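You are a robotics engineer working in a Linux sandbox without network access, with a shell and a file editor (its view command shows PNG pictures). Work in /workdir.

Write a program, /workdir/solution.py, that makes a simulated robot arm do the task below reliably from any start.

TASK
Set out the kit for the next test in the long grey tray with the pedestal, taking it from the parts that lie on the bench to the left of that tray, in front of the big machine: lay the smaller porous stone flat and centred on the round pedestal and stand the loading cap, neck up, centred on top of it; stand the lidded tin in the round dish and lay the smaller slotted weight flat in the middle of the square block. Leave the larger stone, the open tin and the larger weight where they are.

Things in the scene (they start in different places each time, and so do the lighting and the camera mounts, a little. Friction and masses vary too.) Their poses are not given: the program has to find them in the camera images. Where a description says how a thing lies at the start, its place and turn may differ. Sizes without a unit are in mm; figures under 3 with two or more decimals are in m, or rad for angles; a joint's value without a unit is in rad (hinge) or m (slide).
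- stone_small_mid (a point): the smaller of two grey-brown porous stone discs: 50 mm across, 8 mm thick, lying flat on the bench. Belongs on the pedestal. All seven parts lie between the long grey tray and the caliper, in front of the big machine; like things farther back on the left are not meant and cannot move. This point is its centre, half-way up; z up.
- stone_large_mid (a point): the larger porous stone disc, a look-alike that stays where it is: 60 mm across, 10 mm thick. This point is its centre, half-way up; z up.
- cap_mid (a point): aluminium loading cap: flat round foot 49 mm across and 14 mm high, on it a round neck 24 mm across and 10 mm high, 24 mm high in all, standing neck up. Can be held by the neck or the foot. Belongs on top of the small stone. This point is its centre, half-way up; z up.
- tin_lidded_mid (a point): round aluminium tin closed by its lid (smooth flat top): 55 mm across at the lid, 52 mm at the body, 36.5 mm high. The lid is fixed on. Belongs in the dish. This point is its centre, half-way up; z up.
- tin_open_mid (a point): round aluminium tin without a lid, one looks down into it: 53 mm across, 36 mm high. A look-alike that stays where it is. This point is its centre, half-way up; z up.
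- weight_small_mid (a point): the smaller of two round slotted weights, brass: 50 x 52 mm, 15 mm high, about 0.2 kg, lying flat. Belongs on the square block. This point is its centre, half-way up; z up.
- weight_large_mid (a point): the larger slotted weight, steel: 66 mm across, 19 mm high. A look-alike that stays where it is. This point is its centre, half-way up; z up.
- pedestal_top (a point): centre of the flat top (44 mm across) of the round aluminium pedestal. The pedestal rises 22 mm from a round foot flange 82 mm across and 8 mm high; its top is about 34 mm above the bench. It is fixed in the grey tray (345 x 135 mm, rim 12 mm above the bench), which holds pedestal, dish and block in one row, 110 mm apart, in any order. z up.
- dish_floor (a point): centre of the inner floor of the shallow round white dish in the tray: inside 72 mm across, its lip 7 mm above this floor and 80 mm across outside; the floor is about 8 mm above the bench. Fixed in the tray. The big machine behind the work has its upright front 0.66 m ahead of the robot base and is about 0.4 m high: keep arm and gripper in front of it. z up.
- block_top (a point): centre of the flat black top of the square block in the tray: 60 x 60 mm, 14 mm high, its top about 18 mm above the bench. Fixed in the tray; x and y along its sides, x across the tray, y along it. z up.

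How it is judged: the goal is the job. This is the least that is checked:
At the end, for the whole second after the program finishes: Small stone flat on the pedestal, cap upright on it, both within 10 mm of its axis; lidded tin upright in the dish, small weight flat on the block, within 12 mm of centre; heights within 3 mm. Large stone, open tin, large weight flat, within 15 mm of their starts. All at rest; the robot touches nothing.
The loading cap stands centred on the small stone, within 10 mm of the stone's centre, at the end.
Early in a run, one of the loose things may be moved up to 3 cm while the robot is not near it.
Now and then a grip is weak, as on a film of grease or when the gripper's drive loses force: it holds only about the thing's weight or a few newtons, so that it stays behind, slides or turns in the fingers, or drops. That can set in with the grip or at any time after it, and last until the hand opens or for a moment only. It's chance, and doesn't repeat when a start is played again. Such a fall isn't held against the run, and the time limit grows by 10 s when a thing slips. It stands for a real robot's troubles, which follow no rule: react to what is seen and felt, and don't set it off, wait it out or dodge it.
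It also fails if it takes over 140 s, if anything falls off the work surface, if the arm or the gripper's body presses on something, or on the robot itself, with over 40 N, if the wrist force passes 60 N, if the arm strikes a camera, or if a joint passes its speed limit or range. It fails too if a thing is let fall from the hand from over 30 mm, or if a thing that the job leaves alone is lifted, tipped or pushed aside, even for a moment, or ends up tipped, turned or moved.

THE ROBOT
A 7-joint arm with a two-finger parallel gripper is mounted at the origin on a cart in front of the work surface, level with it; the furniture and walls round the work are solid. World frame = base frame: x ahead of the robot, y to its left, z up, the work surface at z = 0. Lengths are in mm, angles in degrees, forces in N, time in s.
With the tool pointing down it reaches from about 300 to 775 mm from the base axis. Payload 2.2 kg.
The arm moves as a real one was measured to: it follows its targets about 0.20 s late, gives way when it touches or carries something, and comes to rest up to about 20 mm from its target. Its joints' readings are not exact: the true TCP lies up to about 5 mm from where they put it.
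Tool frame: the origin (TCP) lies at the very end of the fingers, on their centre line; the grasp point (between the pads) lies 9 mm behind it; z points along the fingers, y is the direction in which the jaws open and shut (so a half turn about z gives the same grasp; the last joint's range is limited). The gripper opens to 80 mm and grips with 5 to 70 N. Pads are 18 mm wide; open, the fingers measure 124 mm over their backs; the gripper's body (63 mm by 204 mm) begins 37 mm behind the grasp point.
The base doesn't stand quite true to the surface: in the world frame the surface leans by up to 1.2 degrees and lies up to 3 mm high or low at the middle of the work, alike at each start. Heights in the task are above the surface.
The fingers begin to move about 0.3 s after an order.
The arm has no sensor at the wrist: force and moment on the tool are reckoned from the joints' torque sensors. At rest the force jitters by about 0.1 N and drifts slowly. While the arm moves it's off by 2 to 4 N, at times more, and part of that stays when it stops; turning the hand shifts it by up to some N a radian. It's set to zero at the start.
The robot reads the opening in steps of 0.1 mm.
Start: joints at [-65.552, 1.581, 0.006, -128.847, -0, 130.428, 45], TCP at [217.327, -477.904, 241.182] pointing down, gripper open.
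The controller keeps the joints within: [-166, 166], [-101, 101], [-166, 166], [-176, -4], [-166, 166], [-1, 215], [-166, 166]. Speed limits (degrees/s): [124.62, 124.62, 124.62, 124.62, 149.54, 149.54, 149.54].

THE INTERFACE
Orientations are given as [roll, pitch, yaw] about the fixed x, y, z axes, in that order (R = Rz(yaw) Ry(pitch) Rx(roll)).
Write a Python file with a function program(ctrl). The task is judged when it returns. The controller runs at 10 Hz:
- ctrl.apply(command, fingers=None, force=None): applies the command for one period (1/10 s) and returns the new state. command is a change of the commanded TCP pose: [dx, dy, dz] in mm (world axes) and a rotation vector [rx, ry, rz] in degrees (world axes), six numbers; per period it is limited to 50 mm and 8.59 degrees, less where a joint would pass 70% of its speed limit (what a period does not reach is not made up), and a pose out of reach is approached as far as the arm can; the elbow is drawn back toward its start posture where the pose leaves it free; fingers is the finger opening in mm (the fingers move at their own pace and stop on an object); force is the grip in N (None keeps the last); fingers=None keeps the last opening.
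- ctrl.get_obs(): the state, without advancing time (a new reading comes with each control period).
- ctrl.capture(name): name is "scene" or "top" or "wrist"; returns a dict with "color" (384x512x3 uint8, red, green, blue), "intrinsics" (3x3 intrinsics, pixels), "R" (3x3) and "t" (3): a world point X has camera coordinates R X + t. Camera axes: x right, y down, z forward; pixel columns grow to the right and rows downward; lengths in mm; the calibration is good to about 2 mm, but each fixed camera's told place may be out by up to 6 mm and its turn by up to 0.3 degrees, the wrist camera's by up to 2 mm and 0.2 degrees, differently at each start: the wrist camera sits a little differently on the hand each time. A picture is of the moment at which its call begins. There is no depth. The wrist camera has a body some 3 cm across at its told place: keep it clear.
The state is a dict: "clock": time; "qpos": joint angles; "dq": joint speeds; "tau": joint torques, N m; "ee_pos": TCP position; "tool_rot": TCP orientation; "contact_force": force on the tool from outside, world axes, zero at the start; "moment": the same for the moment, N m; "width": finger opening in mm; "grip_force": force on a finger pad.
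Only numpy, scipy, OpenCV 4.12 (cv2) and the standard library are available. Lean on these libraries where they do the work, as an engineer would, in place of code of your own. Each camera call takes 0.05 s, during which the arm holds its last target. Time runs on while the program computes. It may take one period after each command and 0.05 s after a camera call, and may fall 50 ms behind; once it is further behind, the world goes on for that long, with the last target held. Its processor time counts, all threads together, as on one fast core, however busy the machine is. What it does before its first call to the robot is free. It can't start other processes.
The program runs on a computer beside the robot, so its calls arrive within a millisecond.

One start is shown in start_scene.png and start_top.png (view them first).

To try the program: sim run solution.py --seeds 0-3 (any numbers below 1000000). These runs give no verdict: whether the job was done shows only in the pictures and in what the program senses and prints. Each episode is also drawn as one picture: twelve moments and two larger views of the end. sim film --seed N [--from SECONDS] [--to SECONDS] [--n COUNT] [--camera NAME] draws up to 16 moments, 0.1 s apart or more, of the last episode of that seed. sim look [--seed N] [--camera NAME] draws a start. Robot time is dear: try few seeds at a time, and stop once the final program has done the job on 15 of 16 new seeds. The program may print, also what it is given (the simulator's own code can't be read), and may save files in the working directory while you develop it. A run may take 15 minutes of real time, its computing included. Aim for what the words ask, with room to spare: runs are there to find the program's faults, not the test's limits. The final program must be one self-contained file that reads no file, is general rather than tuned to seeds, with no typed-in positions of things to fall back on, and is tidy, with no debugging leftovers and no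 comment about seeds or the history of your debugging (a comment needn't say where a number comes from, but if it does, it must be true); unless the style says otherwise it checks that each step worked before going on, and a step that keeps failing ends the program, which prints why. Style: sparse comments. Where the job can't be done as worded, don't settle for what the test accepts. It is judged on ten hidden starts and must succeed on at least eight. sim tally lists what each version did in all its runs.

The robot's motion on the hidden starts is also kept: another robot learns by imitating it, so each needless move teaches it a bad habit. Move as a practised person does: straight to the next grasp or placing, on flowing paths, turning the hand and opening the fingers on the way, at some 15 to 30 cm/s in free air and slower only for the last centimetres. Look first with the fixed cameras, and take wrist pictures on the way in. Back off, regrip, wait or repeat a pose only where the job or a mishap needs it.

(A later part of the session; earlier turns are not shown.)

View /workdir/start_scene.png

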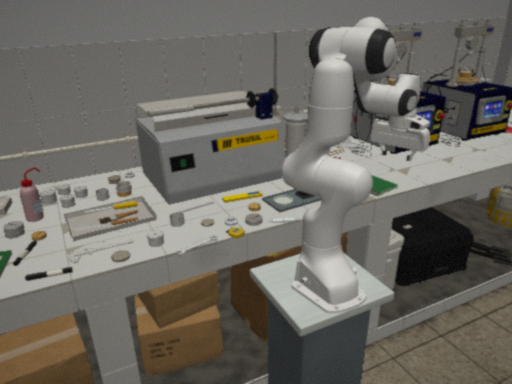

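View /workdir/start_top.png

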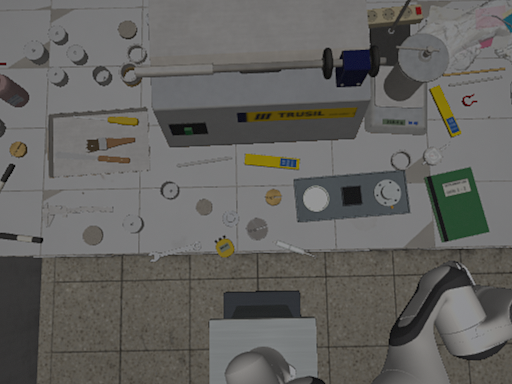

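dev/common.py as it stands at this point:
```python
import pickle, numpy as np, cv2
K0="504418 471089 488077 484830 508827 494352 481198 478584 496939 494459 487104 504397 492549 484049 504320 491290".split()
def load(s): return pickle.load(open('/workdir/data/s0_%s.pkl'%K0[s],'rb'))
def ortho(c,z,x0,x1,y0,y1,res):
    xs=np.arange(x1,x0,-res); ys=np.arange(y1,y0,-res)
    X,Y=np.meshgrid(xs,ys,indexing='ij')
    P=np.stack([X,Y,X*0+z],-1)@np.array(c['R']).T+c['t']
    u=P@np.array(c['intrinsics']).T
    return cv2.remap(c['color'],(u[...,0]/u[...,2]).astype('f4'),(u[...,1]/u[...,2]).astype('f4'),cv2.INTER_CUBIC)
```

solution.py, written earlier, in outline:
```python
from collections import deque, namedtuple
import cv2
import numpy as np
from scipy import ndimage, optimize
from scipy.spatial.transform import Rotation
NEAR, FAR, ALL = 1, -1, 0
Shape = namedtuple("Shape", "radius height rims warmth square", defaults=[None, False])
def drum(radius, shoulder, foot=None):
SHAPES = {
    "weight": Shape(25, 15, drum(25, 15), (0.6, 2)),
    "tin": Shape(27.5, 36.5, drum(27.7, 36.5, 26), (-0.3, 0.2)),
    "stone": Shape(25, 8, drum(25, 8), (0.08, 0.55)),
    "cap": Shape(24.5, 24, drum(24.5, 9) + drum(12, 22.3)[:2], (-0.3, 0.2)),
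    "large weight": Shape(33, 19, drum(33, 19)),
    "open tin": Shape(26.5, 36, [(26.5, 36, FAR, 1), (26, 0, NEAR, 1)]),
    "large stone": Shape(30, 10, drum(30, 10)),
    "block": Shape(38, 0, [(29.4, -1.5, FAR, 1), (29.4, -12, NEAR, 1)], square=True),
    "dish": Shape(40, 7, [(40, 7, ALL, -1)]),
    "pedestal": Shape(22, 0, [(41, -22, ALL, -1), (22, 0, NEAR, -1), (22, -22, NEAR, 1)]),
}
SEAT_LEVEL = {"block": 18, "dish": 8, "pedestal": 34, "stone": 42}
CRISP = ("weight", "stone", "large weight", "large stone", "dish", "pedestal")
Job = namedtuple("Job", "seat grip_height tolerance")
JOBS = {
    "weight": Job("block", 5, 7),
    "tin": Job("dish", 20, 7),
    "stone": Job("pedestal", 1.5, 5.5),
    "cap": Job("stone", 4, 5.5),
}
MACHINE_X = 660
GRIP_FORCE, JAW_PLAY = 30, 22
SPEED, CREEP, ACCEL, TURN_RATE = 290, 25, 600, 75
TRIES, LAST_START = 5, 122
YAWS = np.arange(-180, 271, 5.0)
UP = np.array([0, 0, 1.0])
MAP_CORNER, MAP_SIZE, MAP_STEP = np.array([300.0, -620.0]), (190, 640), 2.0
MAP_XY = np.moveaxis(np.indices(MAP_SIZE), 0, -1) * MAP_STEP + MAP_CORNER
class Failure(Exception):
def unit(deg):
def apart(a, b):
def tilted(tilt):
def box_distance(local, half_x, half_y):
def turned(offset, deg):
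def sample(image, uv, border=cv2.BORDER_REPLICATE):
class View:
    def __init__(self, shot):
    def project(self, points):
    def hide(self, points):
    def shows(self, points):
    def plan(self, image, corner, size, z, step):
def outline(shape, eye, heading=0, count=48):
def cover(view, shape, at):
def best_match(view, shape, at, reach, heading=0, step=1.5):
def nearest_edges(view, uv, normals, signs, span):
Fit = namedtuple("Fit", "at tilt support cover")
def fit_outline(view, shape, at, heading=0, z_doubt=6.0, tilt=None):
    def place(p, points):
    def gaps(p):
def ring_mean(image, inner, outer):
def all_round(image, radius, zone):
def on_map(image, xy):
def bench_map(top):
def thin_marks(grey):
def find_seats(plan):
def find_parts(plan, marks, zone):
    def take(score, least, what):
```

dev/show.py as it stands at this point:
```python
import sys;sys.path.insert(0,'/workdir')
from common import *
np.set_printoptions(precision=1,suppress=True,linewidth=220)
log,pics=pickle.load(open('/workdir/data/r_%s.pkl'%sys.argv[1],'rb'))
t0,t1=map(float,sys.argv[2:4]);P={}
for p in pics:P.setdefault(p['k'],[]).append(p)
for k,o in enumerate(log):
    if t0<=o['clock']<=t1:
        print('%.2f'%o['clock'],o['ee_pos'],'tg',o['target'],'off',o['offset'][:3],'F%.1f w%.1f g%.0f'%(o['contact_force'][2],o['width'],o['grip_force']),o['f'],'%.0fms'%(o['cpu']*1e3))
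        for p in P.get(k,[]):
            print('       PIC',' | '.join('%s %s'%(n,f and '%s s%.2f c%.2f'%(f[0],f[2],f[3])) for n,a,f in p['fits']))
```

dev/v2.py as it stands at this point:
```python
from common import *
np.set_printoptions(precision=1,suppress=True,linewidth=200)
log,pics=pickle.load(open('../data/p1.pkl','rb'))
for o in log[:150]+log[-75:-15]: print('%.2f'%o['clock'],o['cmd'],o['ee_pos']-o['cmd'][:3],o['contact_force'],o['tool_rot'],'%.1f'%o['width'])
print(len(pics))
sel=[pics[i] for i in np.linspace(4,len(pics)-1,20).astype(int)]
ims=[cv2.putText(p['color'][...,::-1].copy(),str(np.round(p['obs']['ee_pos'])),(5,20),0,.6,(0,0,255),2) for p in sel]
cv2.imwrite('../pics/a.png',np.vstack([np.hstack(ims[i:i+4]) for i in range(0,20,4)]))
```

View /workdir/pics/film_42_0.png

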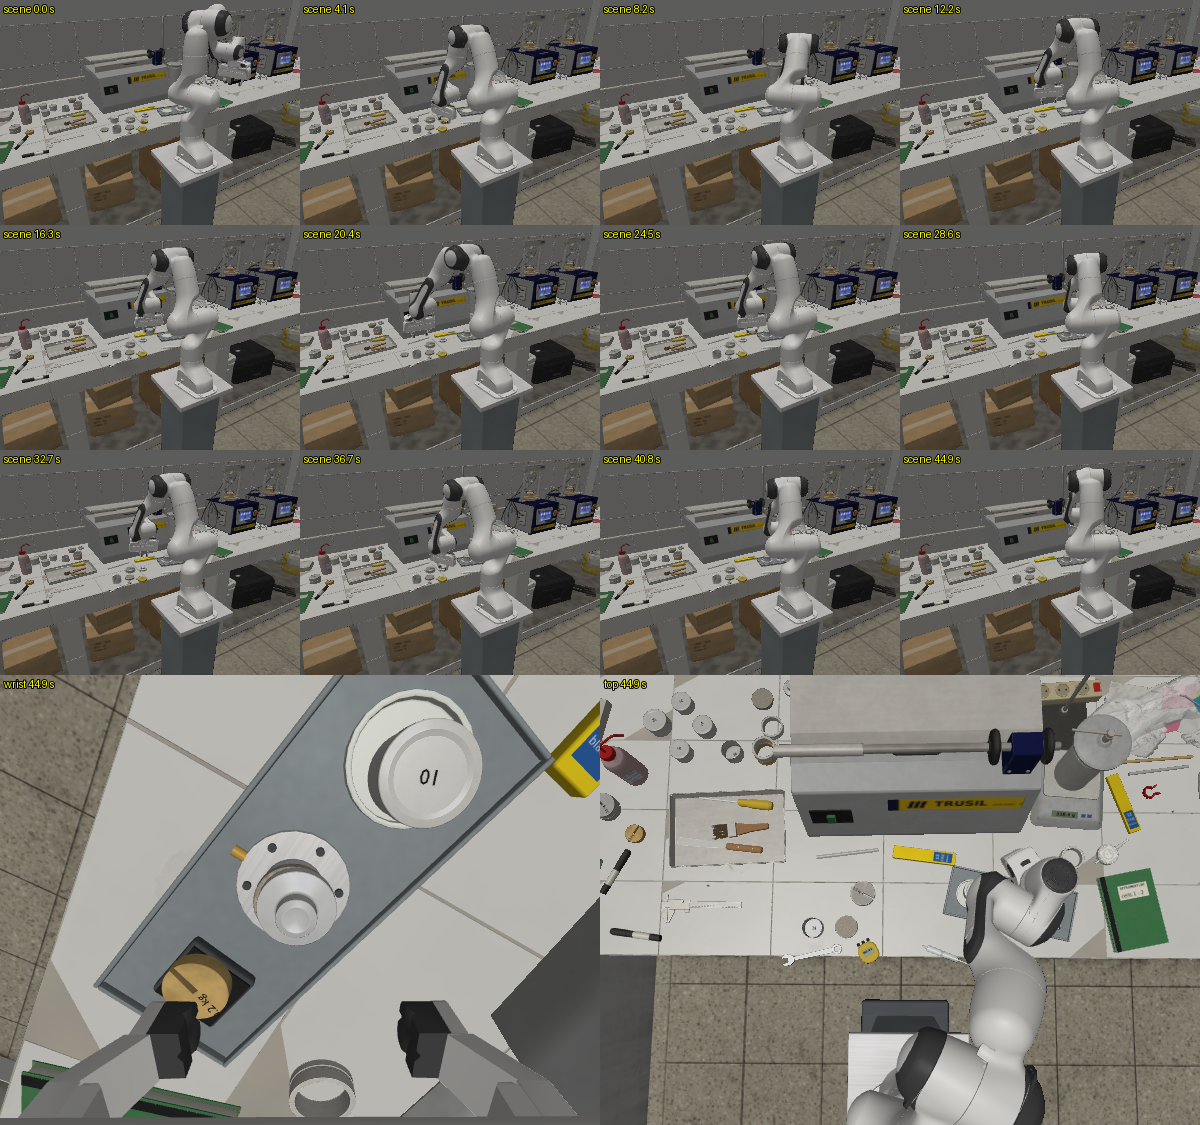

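```bash
cd /workdir/dev; cat > pv.py <<'E'
import sys;sys.path.insert(0,'/workdir')
from common import *
import solution as S
def tile(log,p,scale=1.25):
    v=S.View(p);im=cv2.resize(cv2.convertScaleAbs(p['color'][...,::-1],alpha=1.5),None,fx=scale,fy=scale,interpolation=cv2.INTER_CUBIC)
    for n,a,f in p['fits']:
        if not f or f[2]<.3: continue
        R=S.tilted(f[1]);pts=f[0]+R.apply(S.outline(S.SHAPES[n],R.inv().apply(v.eye-f[0]),HD)[0])
        for u in v.project(pts):cv2.circle(im,tuple(np.round(((u+.5)*scale-.5)*4).astype(int)),4,(0,0,255) if f[2]>.75 else (255,0,255),-1,cv2.LINE_AA,2)
    return cv2.putText(im,'%.2f'%log[p['k']]['clock'],(5,20),0,.6,(0,255,255),2)
ims=[]
for arg in sys.argv[1:]:
    key,ts=arg.split(':')
    log,pics=pickle.load(open('/workdir/data/r_%s.pkl'%key,'rb'));HD=S.Scene(S.View(pics[0])).heading
    W=[p for p in pics if p['name']=='wrist']
    for t in map(float,ts.split(',')): ims.append(tile(log,min(W,key=lambda p:abs(log[p['k']]['clock']-t))))
ims+=[ims[0]*0]*(-len(ims)%3)
cv2.imwrite('../pics/a.png',np.vstack([np.hstack(ims[i:i+3]) for i in range(0,len(ims),3)]))
E
python3 pv.py 504418:5.07,6.77,7.12,7.47,8.17,10.17,14.67,18.22,22.57,28.27,31.67,36.43; cd ..; sim film --seed 0 --from 31.4 --to 32.5 --n 12 --camera wrist
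```

View /workdir/pics/a.png

```text
picture: /workdir/pics/part_0_0.png
```

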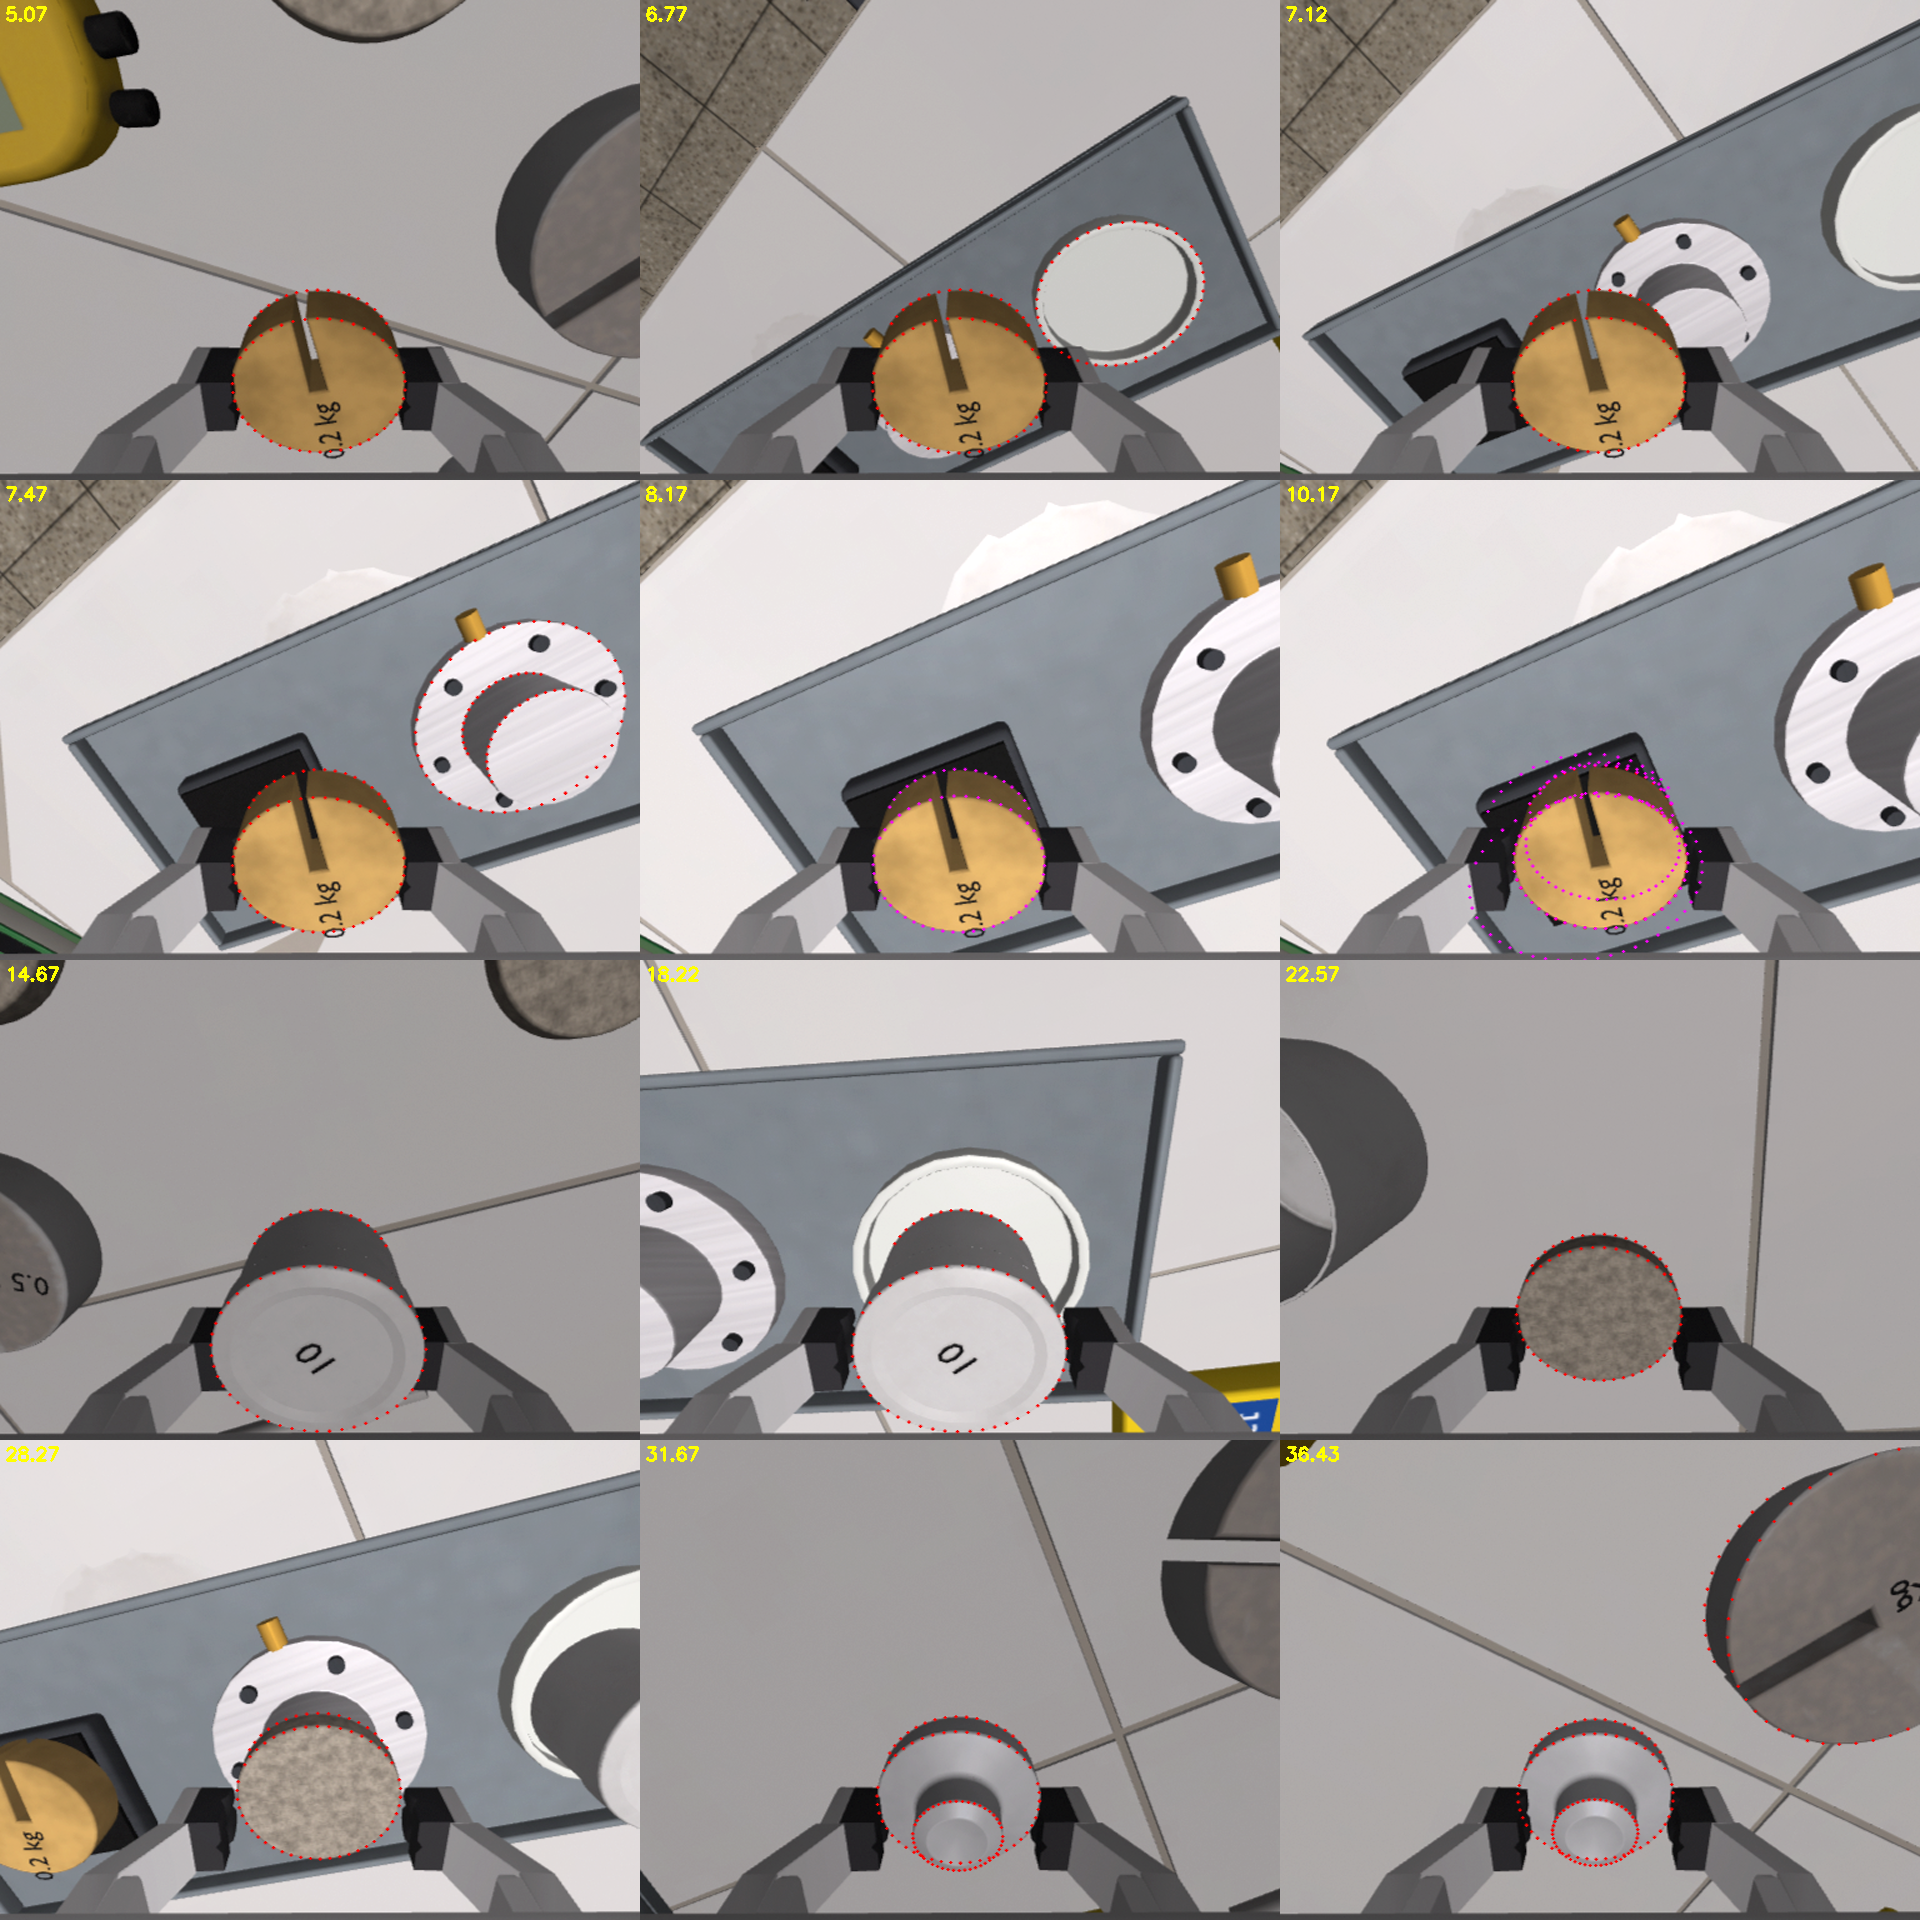

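View /workdir/pics/part_0_0.png

```bash
cd /workdir; sim tally; cd dev; python3 show.py 504418 37.5 45 | cut -c1-200
```

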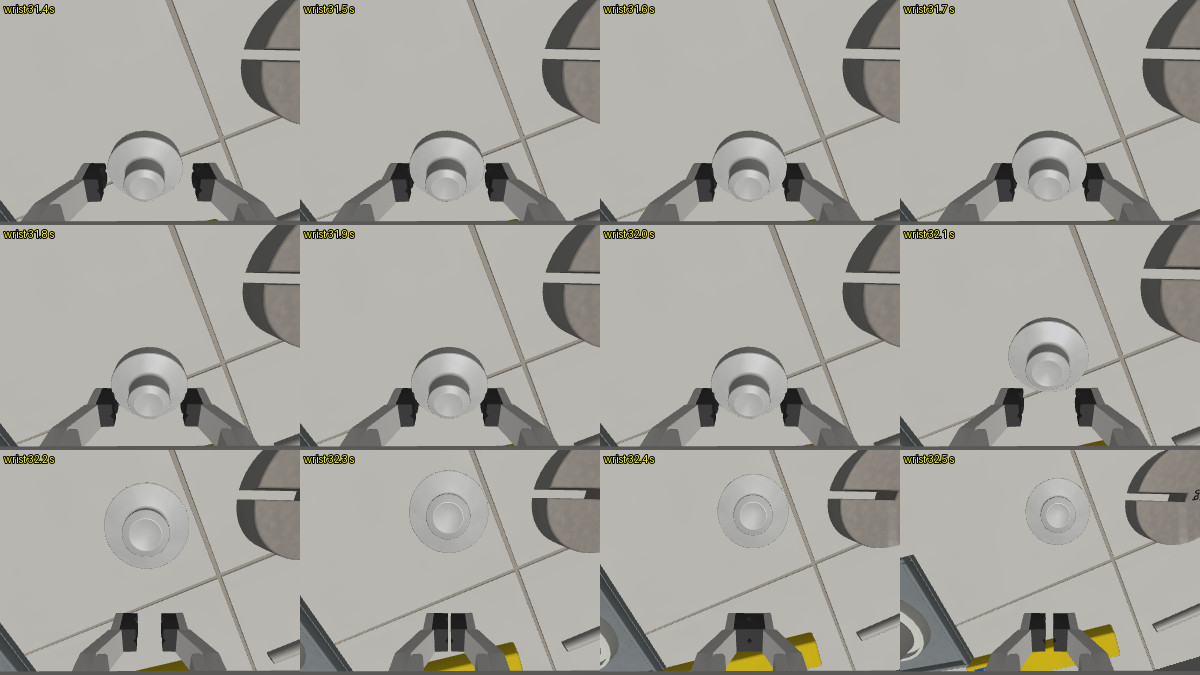

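```text
version 1, dev/p0.py: 8 runs, on seeds 0-7; peak wrist force 0 N, highest fall 0 mm, largest shift of a thing to be left alone 0 mm
version 2, dev/p0.py: 32 runs, on seeds 0-31; peak wrist force 0 N, highest fall 0 mm, largest shift of a thing to be left alone 0 mm
version 3, dev/p1.py: 1 runs, on seeds 0; peak wrist force 12 N, highest fall 0 mm, largest shift of a thing to be left alone 0 mm
version 4, dev/wrap.py: 1 runs, on seeds 0; peak wrist force 20 N, highest fall 0 mm, largest shift of a thing to be left alone 0 mm
The program as it stands hasn't run.
37.63 [497.1 -86.   86.4] tg [ 499.6 -116.9   82.1  120. ] off [  8.6   1.  -10.1] F-2.6 w44.8 g29 None 8ms
37.73 [ 492.6 -106.6   86.4] tg [ 500.3 -144.6   82.2  120. ] off [  6.8  -3.4 -10.1] F-1.0 w44.8 g29 None 0ms
37.83 [ 488.9 -125.3   87.1] tg [ 500.9 -170.5   82.   120. ] off [  4.1  -3.4 -10.7] F-3.0 w44.8 g29 None 0ms
       PIC cap [ 487.1 -123.7   82.1] s0.71 c0.83
37.98 [ 488.2 -156.    90.7] tg [ 501.4 -194.3   81.3  120. ] off [  0.6  -0.3 -10.6] F-2.8 w44.8 g29 None 8ms
38.08 [ 489.8 -175.1   92.5] tg [ 501.8 -215.5   80.   120. ] off [-2.8  2.6 -8.3] F-3.0 w44.8 g29 None 0ms
38.18 [ 492.6 -196.    92.6] tg [ 502.2 -234.    77.7  120. ] off [-5.1  5.5 -5.5] F-1.2 w44.8 g29 None 0ms
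       PIC cap [ 491.3 -194.9   86.2] s0.89 c0.83 | tin [ 529.2 -174.5    3. ] s0.94 c0.75
38.33 [ 496.3 -228.    88.4] tg [ 502.5 -249.7   74.6  120. ] off [-6.6  7.5 -2.5] F-1.5 w44.8 g29 None 14ms
38.43 [ 497.7 -244.3   83.2] tg [ 502.7 -262.1   70.   120. ] off [-7.8  6.7 -0.3] F-2.7 w44.8 g29 None 0ms
38.53 [ 499.2 -257.8   77. ] tg [ 502.9 -270.5   64.3  120. ] off [-9.   6.4  0.8] F-1.8 w44.8 g29 None 0ms
       PIC cap [ 497.9 -256.7   70.6] s0.86 c0.82
38.68 [ 501.1 -272.9   66.6] tg [ 503.  -275.1   58.1  120. ] off [-10.    6.3   1.2] F-1.8 w44.8 g29 None 10ms
38.78 [ 502.1 -278.2   60.3] tg [ 503.  -277.    52.5  120. ] off [-10.6   5.8   0.7] F-2.6 w44.8 g29 None 1ms
38.88 [ 503.3 -280.6   54.7] tg [ 503.  -277.5   48.1  120. ] off [-10.9   5.6   0.2] F-1.8 w44.8 g29 None 1ms
38.98 [ 504.3 -281.    49.8] tg [ 503.  -277.6   44.8  120. ] off [-10.7   5.8  -0.1] F-2.3 w44.8 g29 None 0ms
39.08 [ 504.8 -280.8   45.8] tg [ 503.  -277.6   44.8  120. ] off [-10.3   6.2  -0.3] F-1.2 w44.8 g29 None 1ms
39.18 [ 505.  -280.8   43.5] tg [ 503.  -277.6   44.8  120. ] off [-9.9  6.3 -0.5] F-2.0 w44.8 g29 None 0ms
       PIC cap [ 504.  -279.8   37.2] s0.79 c0.83 | stone None
39.33 [ 505.6 -281.5   43.1] tg [ 503.  -277.6   44.9  120. ] off [-9.4  6.  -0.7] F-2.1 w44.8 g29 None 13ms
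39.43 [ 506.1 -282.1   43.3] tg [ 502.9 -277.5   44.9  120. ] off [-8.6  4.8 -0.5] F-1.8 w44.8 g29 None 0ms
39.53 [ 506.9 -282.2   43.6] tg [ 502.9 -277.5   44.9  120. ] off [-7.7  3.4 -0.3] F-2.2 w44.8 g29 None 0ms
       PIC cap [ 505.7 -281.4   37. ] s0.85 c0.83 | stone None
39.68 [ 508.  -281.6   43.7] tg [ 502.8 -277.5   44.9  120. ] off [-6.5  2.1 -0.3] F-1.4 w44.8 g29 None 14ms
39.78 [ 508.1 -280.9   43.3] tg [ 502.8 -277.4   44.9  120. ] off [-4.8  0.9 -0.5] F-1.3 w44.8 g29 None 0ms
39.88 [ 507.9 -280.5   42.8] tg [ 502.8 -277.4   45.   120. ] off [-3.3  0.1 -0.9] F2.7 w44.8 g30 None 0ms
       PIC cap [ 506.6 -279.6   36.1] s0.88 c0.83 | stone None
40.03 [ 507.9 -280.4   42.8] tg [ 502.8 -277.4   45.   120. ] off [-2.1 -0.6 -1.6] F1.5 w44.8 g30 None 15ms
40.13 [ 507.8 -280.4   42.8] tg [ 502.9 -277.3   45.1  120. ] off [-0.5 -1.7 -2.2] F0.7 w44.8 g30 None 1ms
40.23 [ 507.7 -280.2   42.9] tg [ 502.9 -277.3   45.1  120. ] off [ 0.9 -2.6 -2.7] F0.4 w44.8 g30 None 0ms
       PIC cap [ 506.3 -279.4   36.3] s0.89 c0.83 | stone None
40.38 [ 506.4 -279.1   42.9] tg [ 502.9 -277.3   45.2  120. ] off [ 2.2 -3.4 -3.2] F0.1 w44.8 g30 None 13ms
40.48 [ 505.3 -278.2   42.9] tg [ 502.9 -277.3   45.2  120. ] off [ 3.1 -3.8 -3.8] F0.2 w44.8 g30 71.0 0ms
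40.58 [ 504.4 -277.4   42.9] tg [ 502.9 -277.3   45.2  120. ] off [ 3.1 -3.8 -3.8] F-0.1 w44.8 g29 71.0 1ms
40.68 [ 503.9 -276.9   42.9] tg [ 502.9 -277.3   45.2  120. ] off [ 3.1 -3.8 -3.8] F0.5 w44.8 g29 71.0 0ms
40.78 [ 503.6 -276.6   42.8] tg [ 502.9 -277.3   45.2  120. ] off [ 3.1 -3.8 -3.8] F-0.2 w51.0 g0 71.0 0ms
40.88 [ 503.2 -276.2   42.6] tg [ 502.9 -277.3   45.2  120. ] off [ 3.1 -3.8 -3.8] F0.3 w60.6 g0 71.0 0ms
       PIC cap [ 502.8 -275.9   36.2] s0.86 c1.00 | cap [ 526.4 -324.7   -3. ] s0.20 c1.00 | cap [ 504.1 -285.    -7.1] s0.27 c1.00
41.03 [ 503.  -276.    42.5] tg [ 502.9 -277.3   47.7  120. ] off [ 3.1 -3.8 -3.8] F0.3 w70.4 g0 None 38ms
41.13 [ 503.  -276.    43.1] tg [ 502.9 -277.3   52.6  120. ] off [ 2.9 -3.  -4.9] F-0.4 w70.9 g0 None 0ms
41.23 [ 503.5 -276.4   45.6] tg [ 502.9 -277.3   61.6  120. ] off [ 2.8 -2.6 -6. ] F-1.6 w71.0 g0 None 0ms
41.33 [ 505.1 -277.5   51.1] tg [ 503.  -277.4   74.5  120. ] off [ 3.1 -2.5 -7.1] F-2.3 w71.0 g0 None 0ms
41.43 [ 506.6 -278.2   60.2] tg [ 503.3 -277.5   89.2  120. ] off [ 4.  -2.9 -8.3] F-2.2 w71.0 g0 None 0ms
41.53 [ 507.7 -278.3   73.4] tg [ 503.8 -277.7  103.   120. ] off [ 5.4 -3.3 -9.3] F-2.2 w71.0 g0 None 0ms
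41.63 [ 508.3 -278.3   89.3] tg [ 504.3 -277.9  114.2  120. ] off [ 6.7 -3.5 -9.8] F-1.3 w71.0 g0 None 0ms
41.73 [ 508.  -278.   105.4] tg [ 504.7 -278.1  122.   120. ] off [ 8.  -3.6 -9.4] F-0.9 w71.0 g0 None 0ms
41.83 [ 507.  -277.7  118.8] tg [ 504.9 -278.2  126.7  120. ] off [ 8.9 -3.5 -8.3] F-0.7 w71.0 g0 None 0ms
41.93 [ 505.4 -277.4  127.5] tg [ 505.1 -278.2  129.   120. ] off [ 9.2 -3.3 -7. ] F-0.5 w71.0 g0 None 0ms
42.03 [ 503.7 -277.1  131.5] tg [ 505.1 -278.3  129.8  120. ] off [ 8.9 -3.  -6.2] F-1.7 w71.0 g0 None 0ms
42.13 [ 502.6 -276.9  132.2] tg [ 505.1 -278.3  130.   120. ] off [ 8.2 -2.7 -6.3] F-1.9 w71.0 g0 None 1ms
42.23 [ 502.  -276.8  131.9] tg [ 505.1 -278.3  130.   120. ] off [ 7.4 -2.3 -7.2] F-2.0 w71.0 g0 None 0ms
       PIC cap [ 502.2 -277.6   35.3] s0.84 c1.00 | cap [ 502.2 -277.2   35.6] s0.83 c1.00 | cap [ 639.5 -465.3  -34.4] s0.39 c1.00 | cap [ 584.1 -385.1   37.1] s0.31 c1.00 | cap [ 466.6 -227.4   10.5
42.57 [ 501.4 -276.7  131.6] tg [ 505.1 -278.3  130.6  120. ] off [ 6.6 -1.9 -8.1] F-1.4 w71.0 g0 None 224ms
42.67 [ 501.3 -276.7  131.6] tg [ 505.1 -278.3  131.2  120. ] off [ 5.1 -1.3 -7.7] F-1.5 w71.0 g0 None 0ms
42.77 [ 501.2 -276.7  131.6] tg [ 505.1 -278.3  131.6  120. ] off [ 4.1 -0.8 -7.3] F-1.5 w71.0 g0 None 0ms
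42.87 [ 501.2 -276.8  131.6] tg [ 505.1 -278.3  131.8  120. ] off [ 3.1 -0.4 -7. ] F-1.4 w71.0 g0 None 0ms
42.97 [ 501.5 -276.9  131.9] tg [ 505.1 -278.3  131.9  120. ] off [ 2.1 -0.1 -6.9] F-1.5 w71.0 g0 None 0ms
43.07 [ 501.9 -277.2  132.5] tg [ 505.1 -278.3  131.9  120. ] off [ 1.2  0.2 -6.7] F-1.1 w71.0 g0 None 0ms
43.17 [ 502.5 -277.4  133.1] tg [ 505.1 -278.3  131.9  120. ] off [ 0.5  0.5 -6.4] F-1.1 w71.0 g0 None 0ms
43.27 [ 502.9 -277.7  133.6] tg [ 505.1 -278.3  131.9  120. ] off [-0.2  0.7 -6. ] F-1.0 w71.0 g0 None 0ms
43.37 [ 503.2 -277.9  134. ] tg [ 505.1 -278.3  131.9  120. ] off [-0.7  0.8 -5.6] F-1.4 w71.0 g0 None 0ms
43.47 [ 503.5 -277.9  134.2] tg [ 505.1 -278.3  131.9  120. ] off [-1.2  0.9 -5. ] F-1.3 w71.0 g0 None 0ms
       PIC 
       PIC
```

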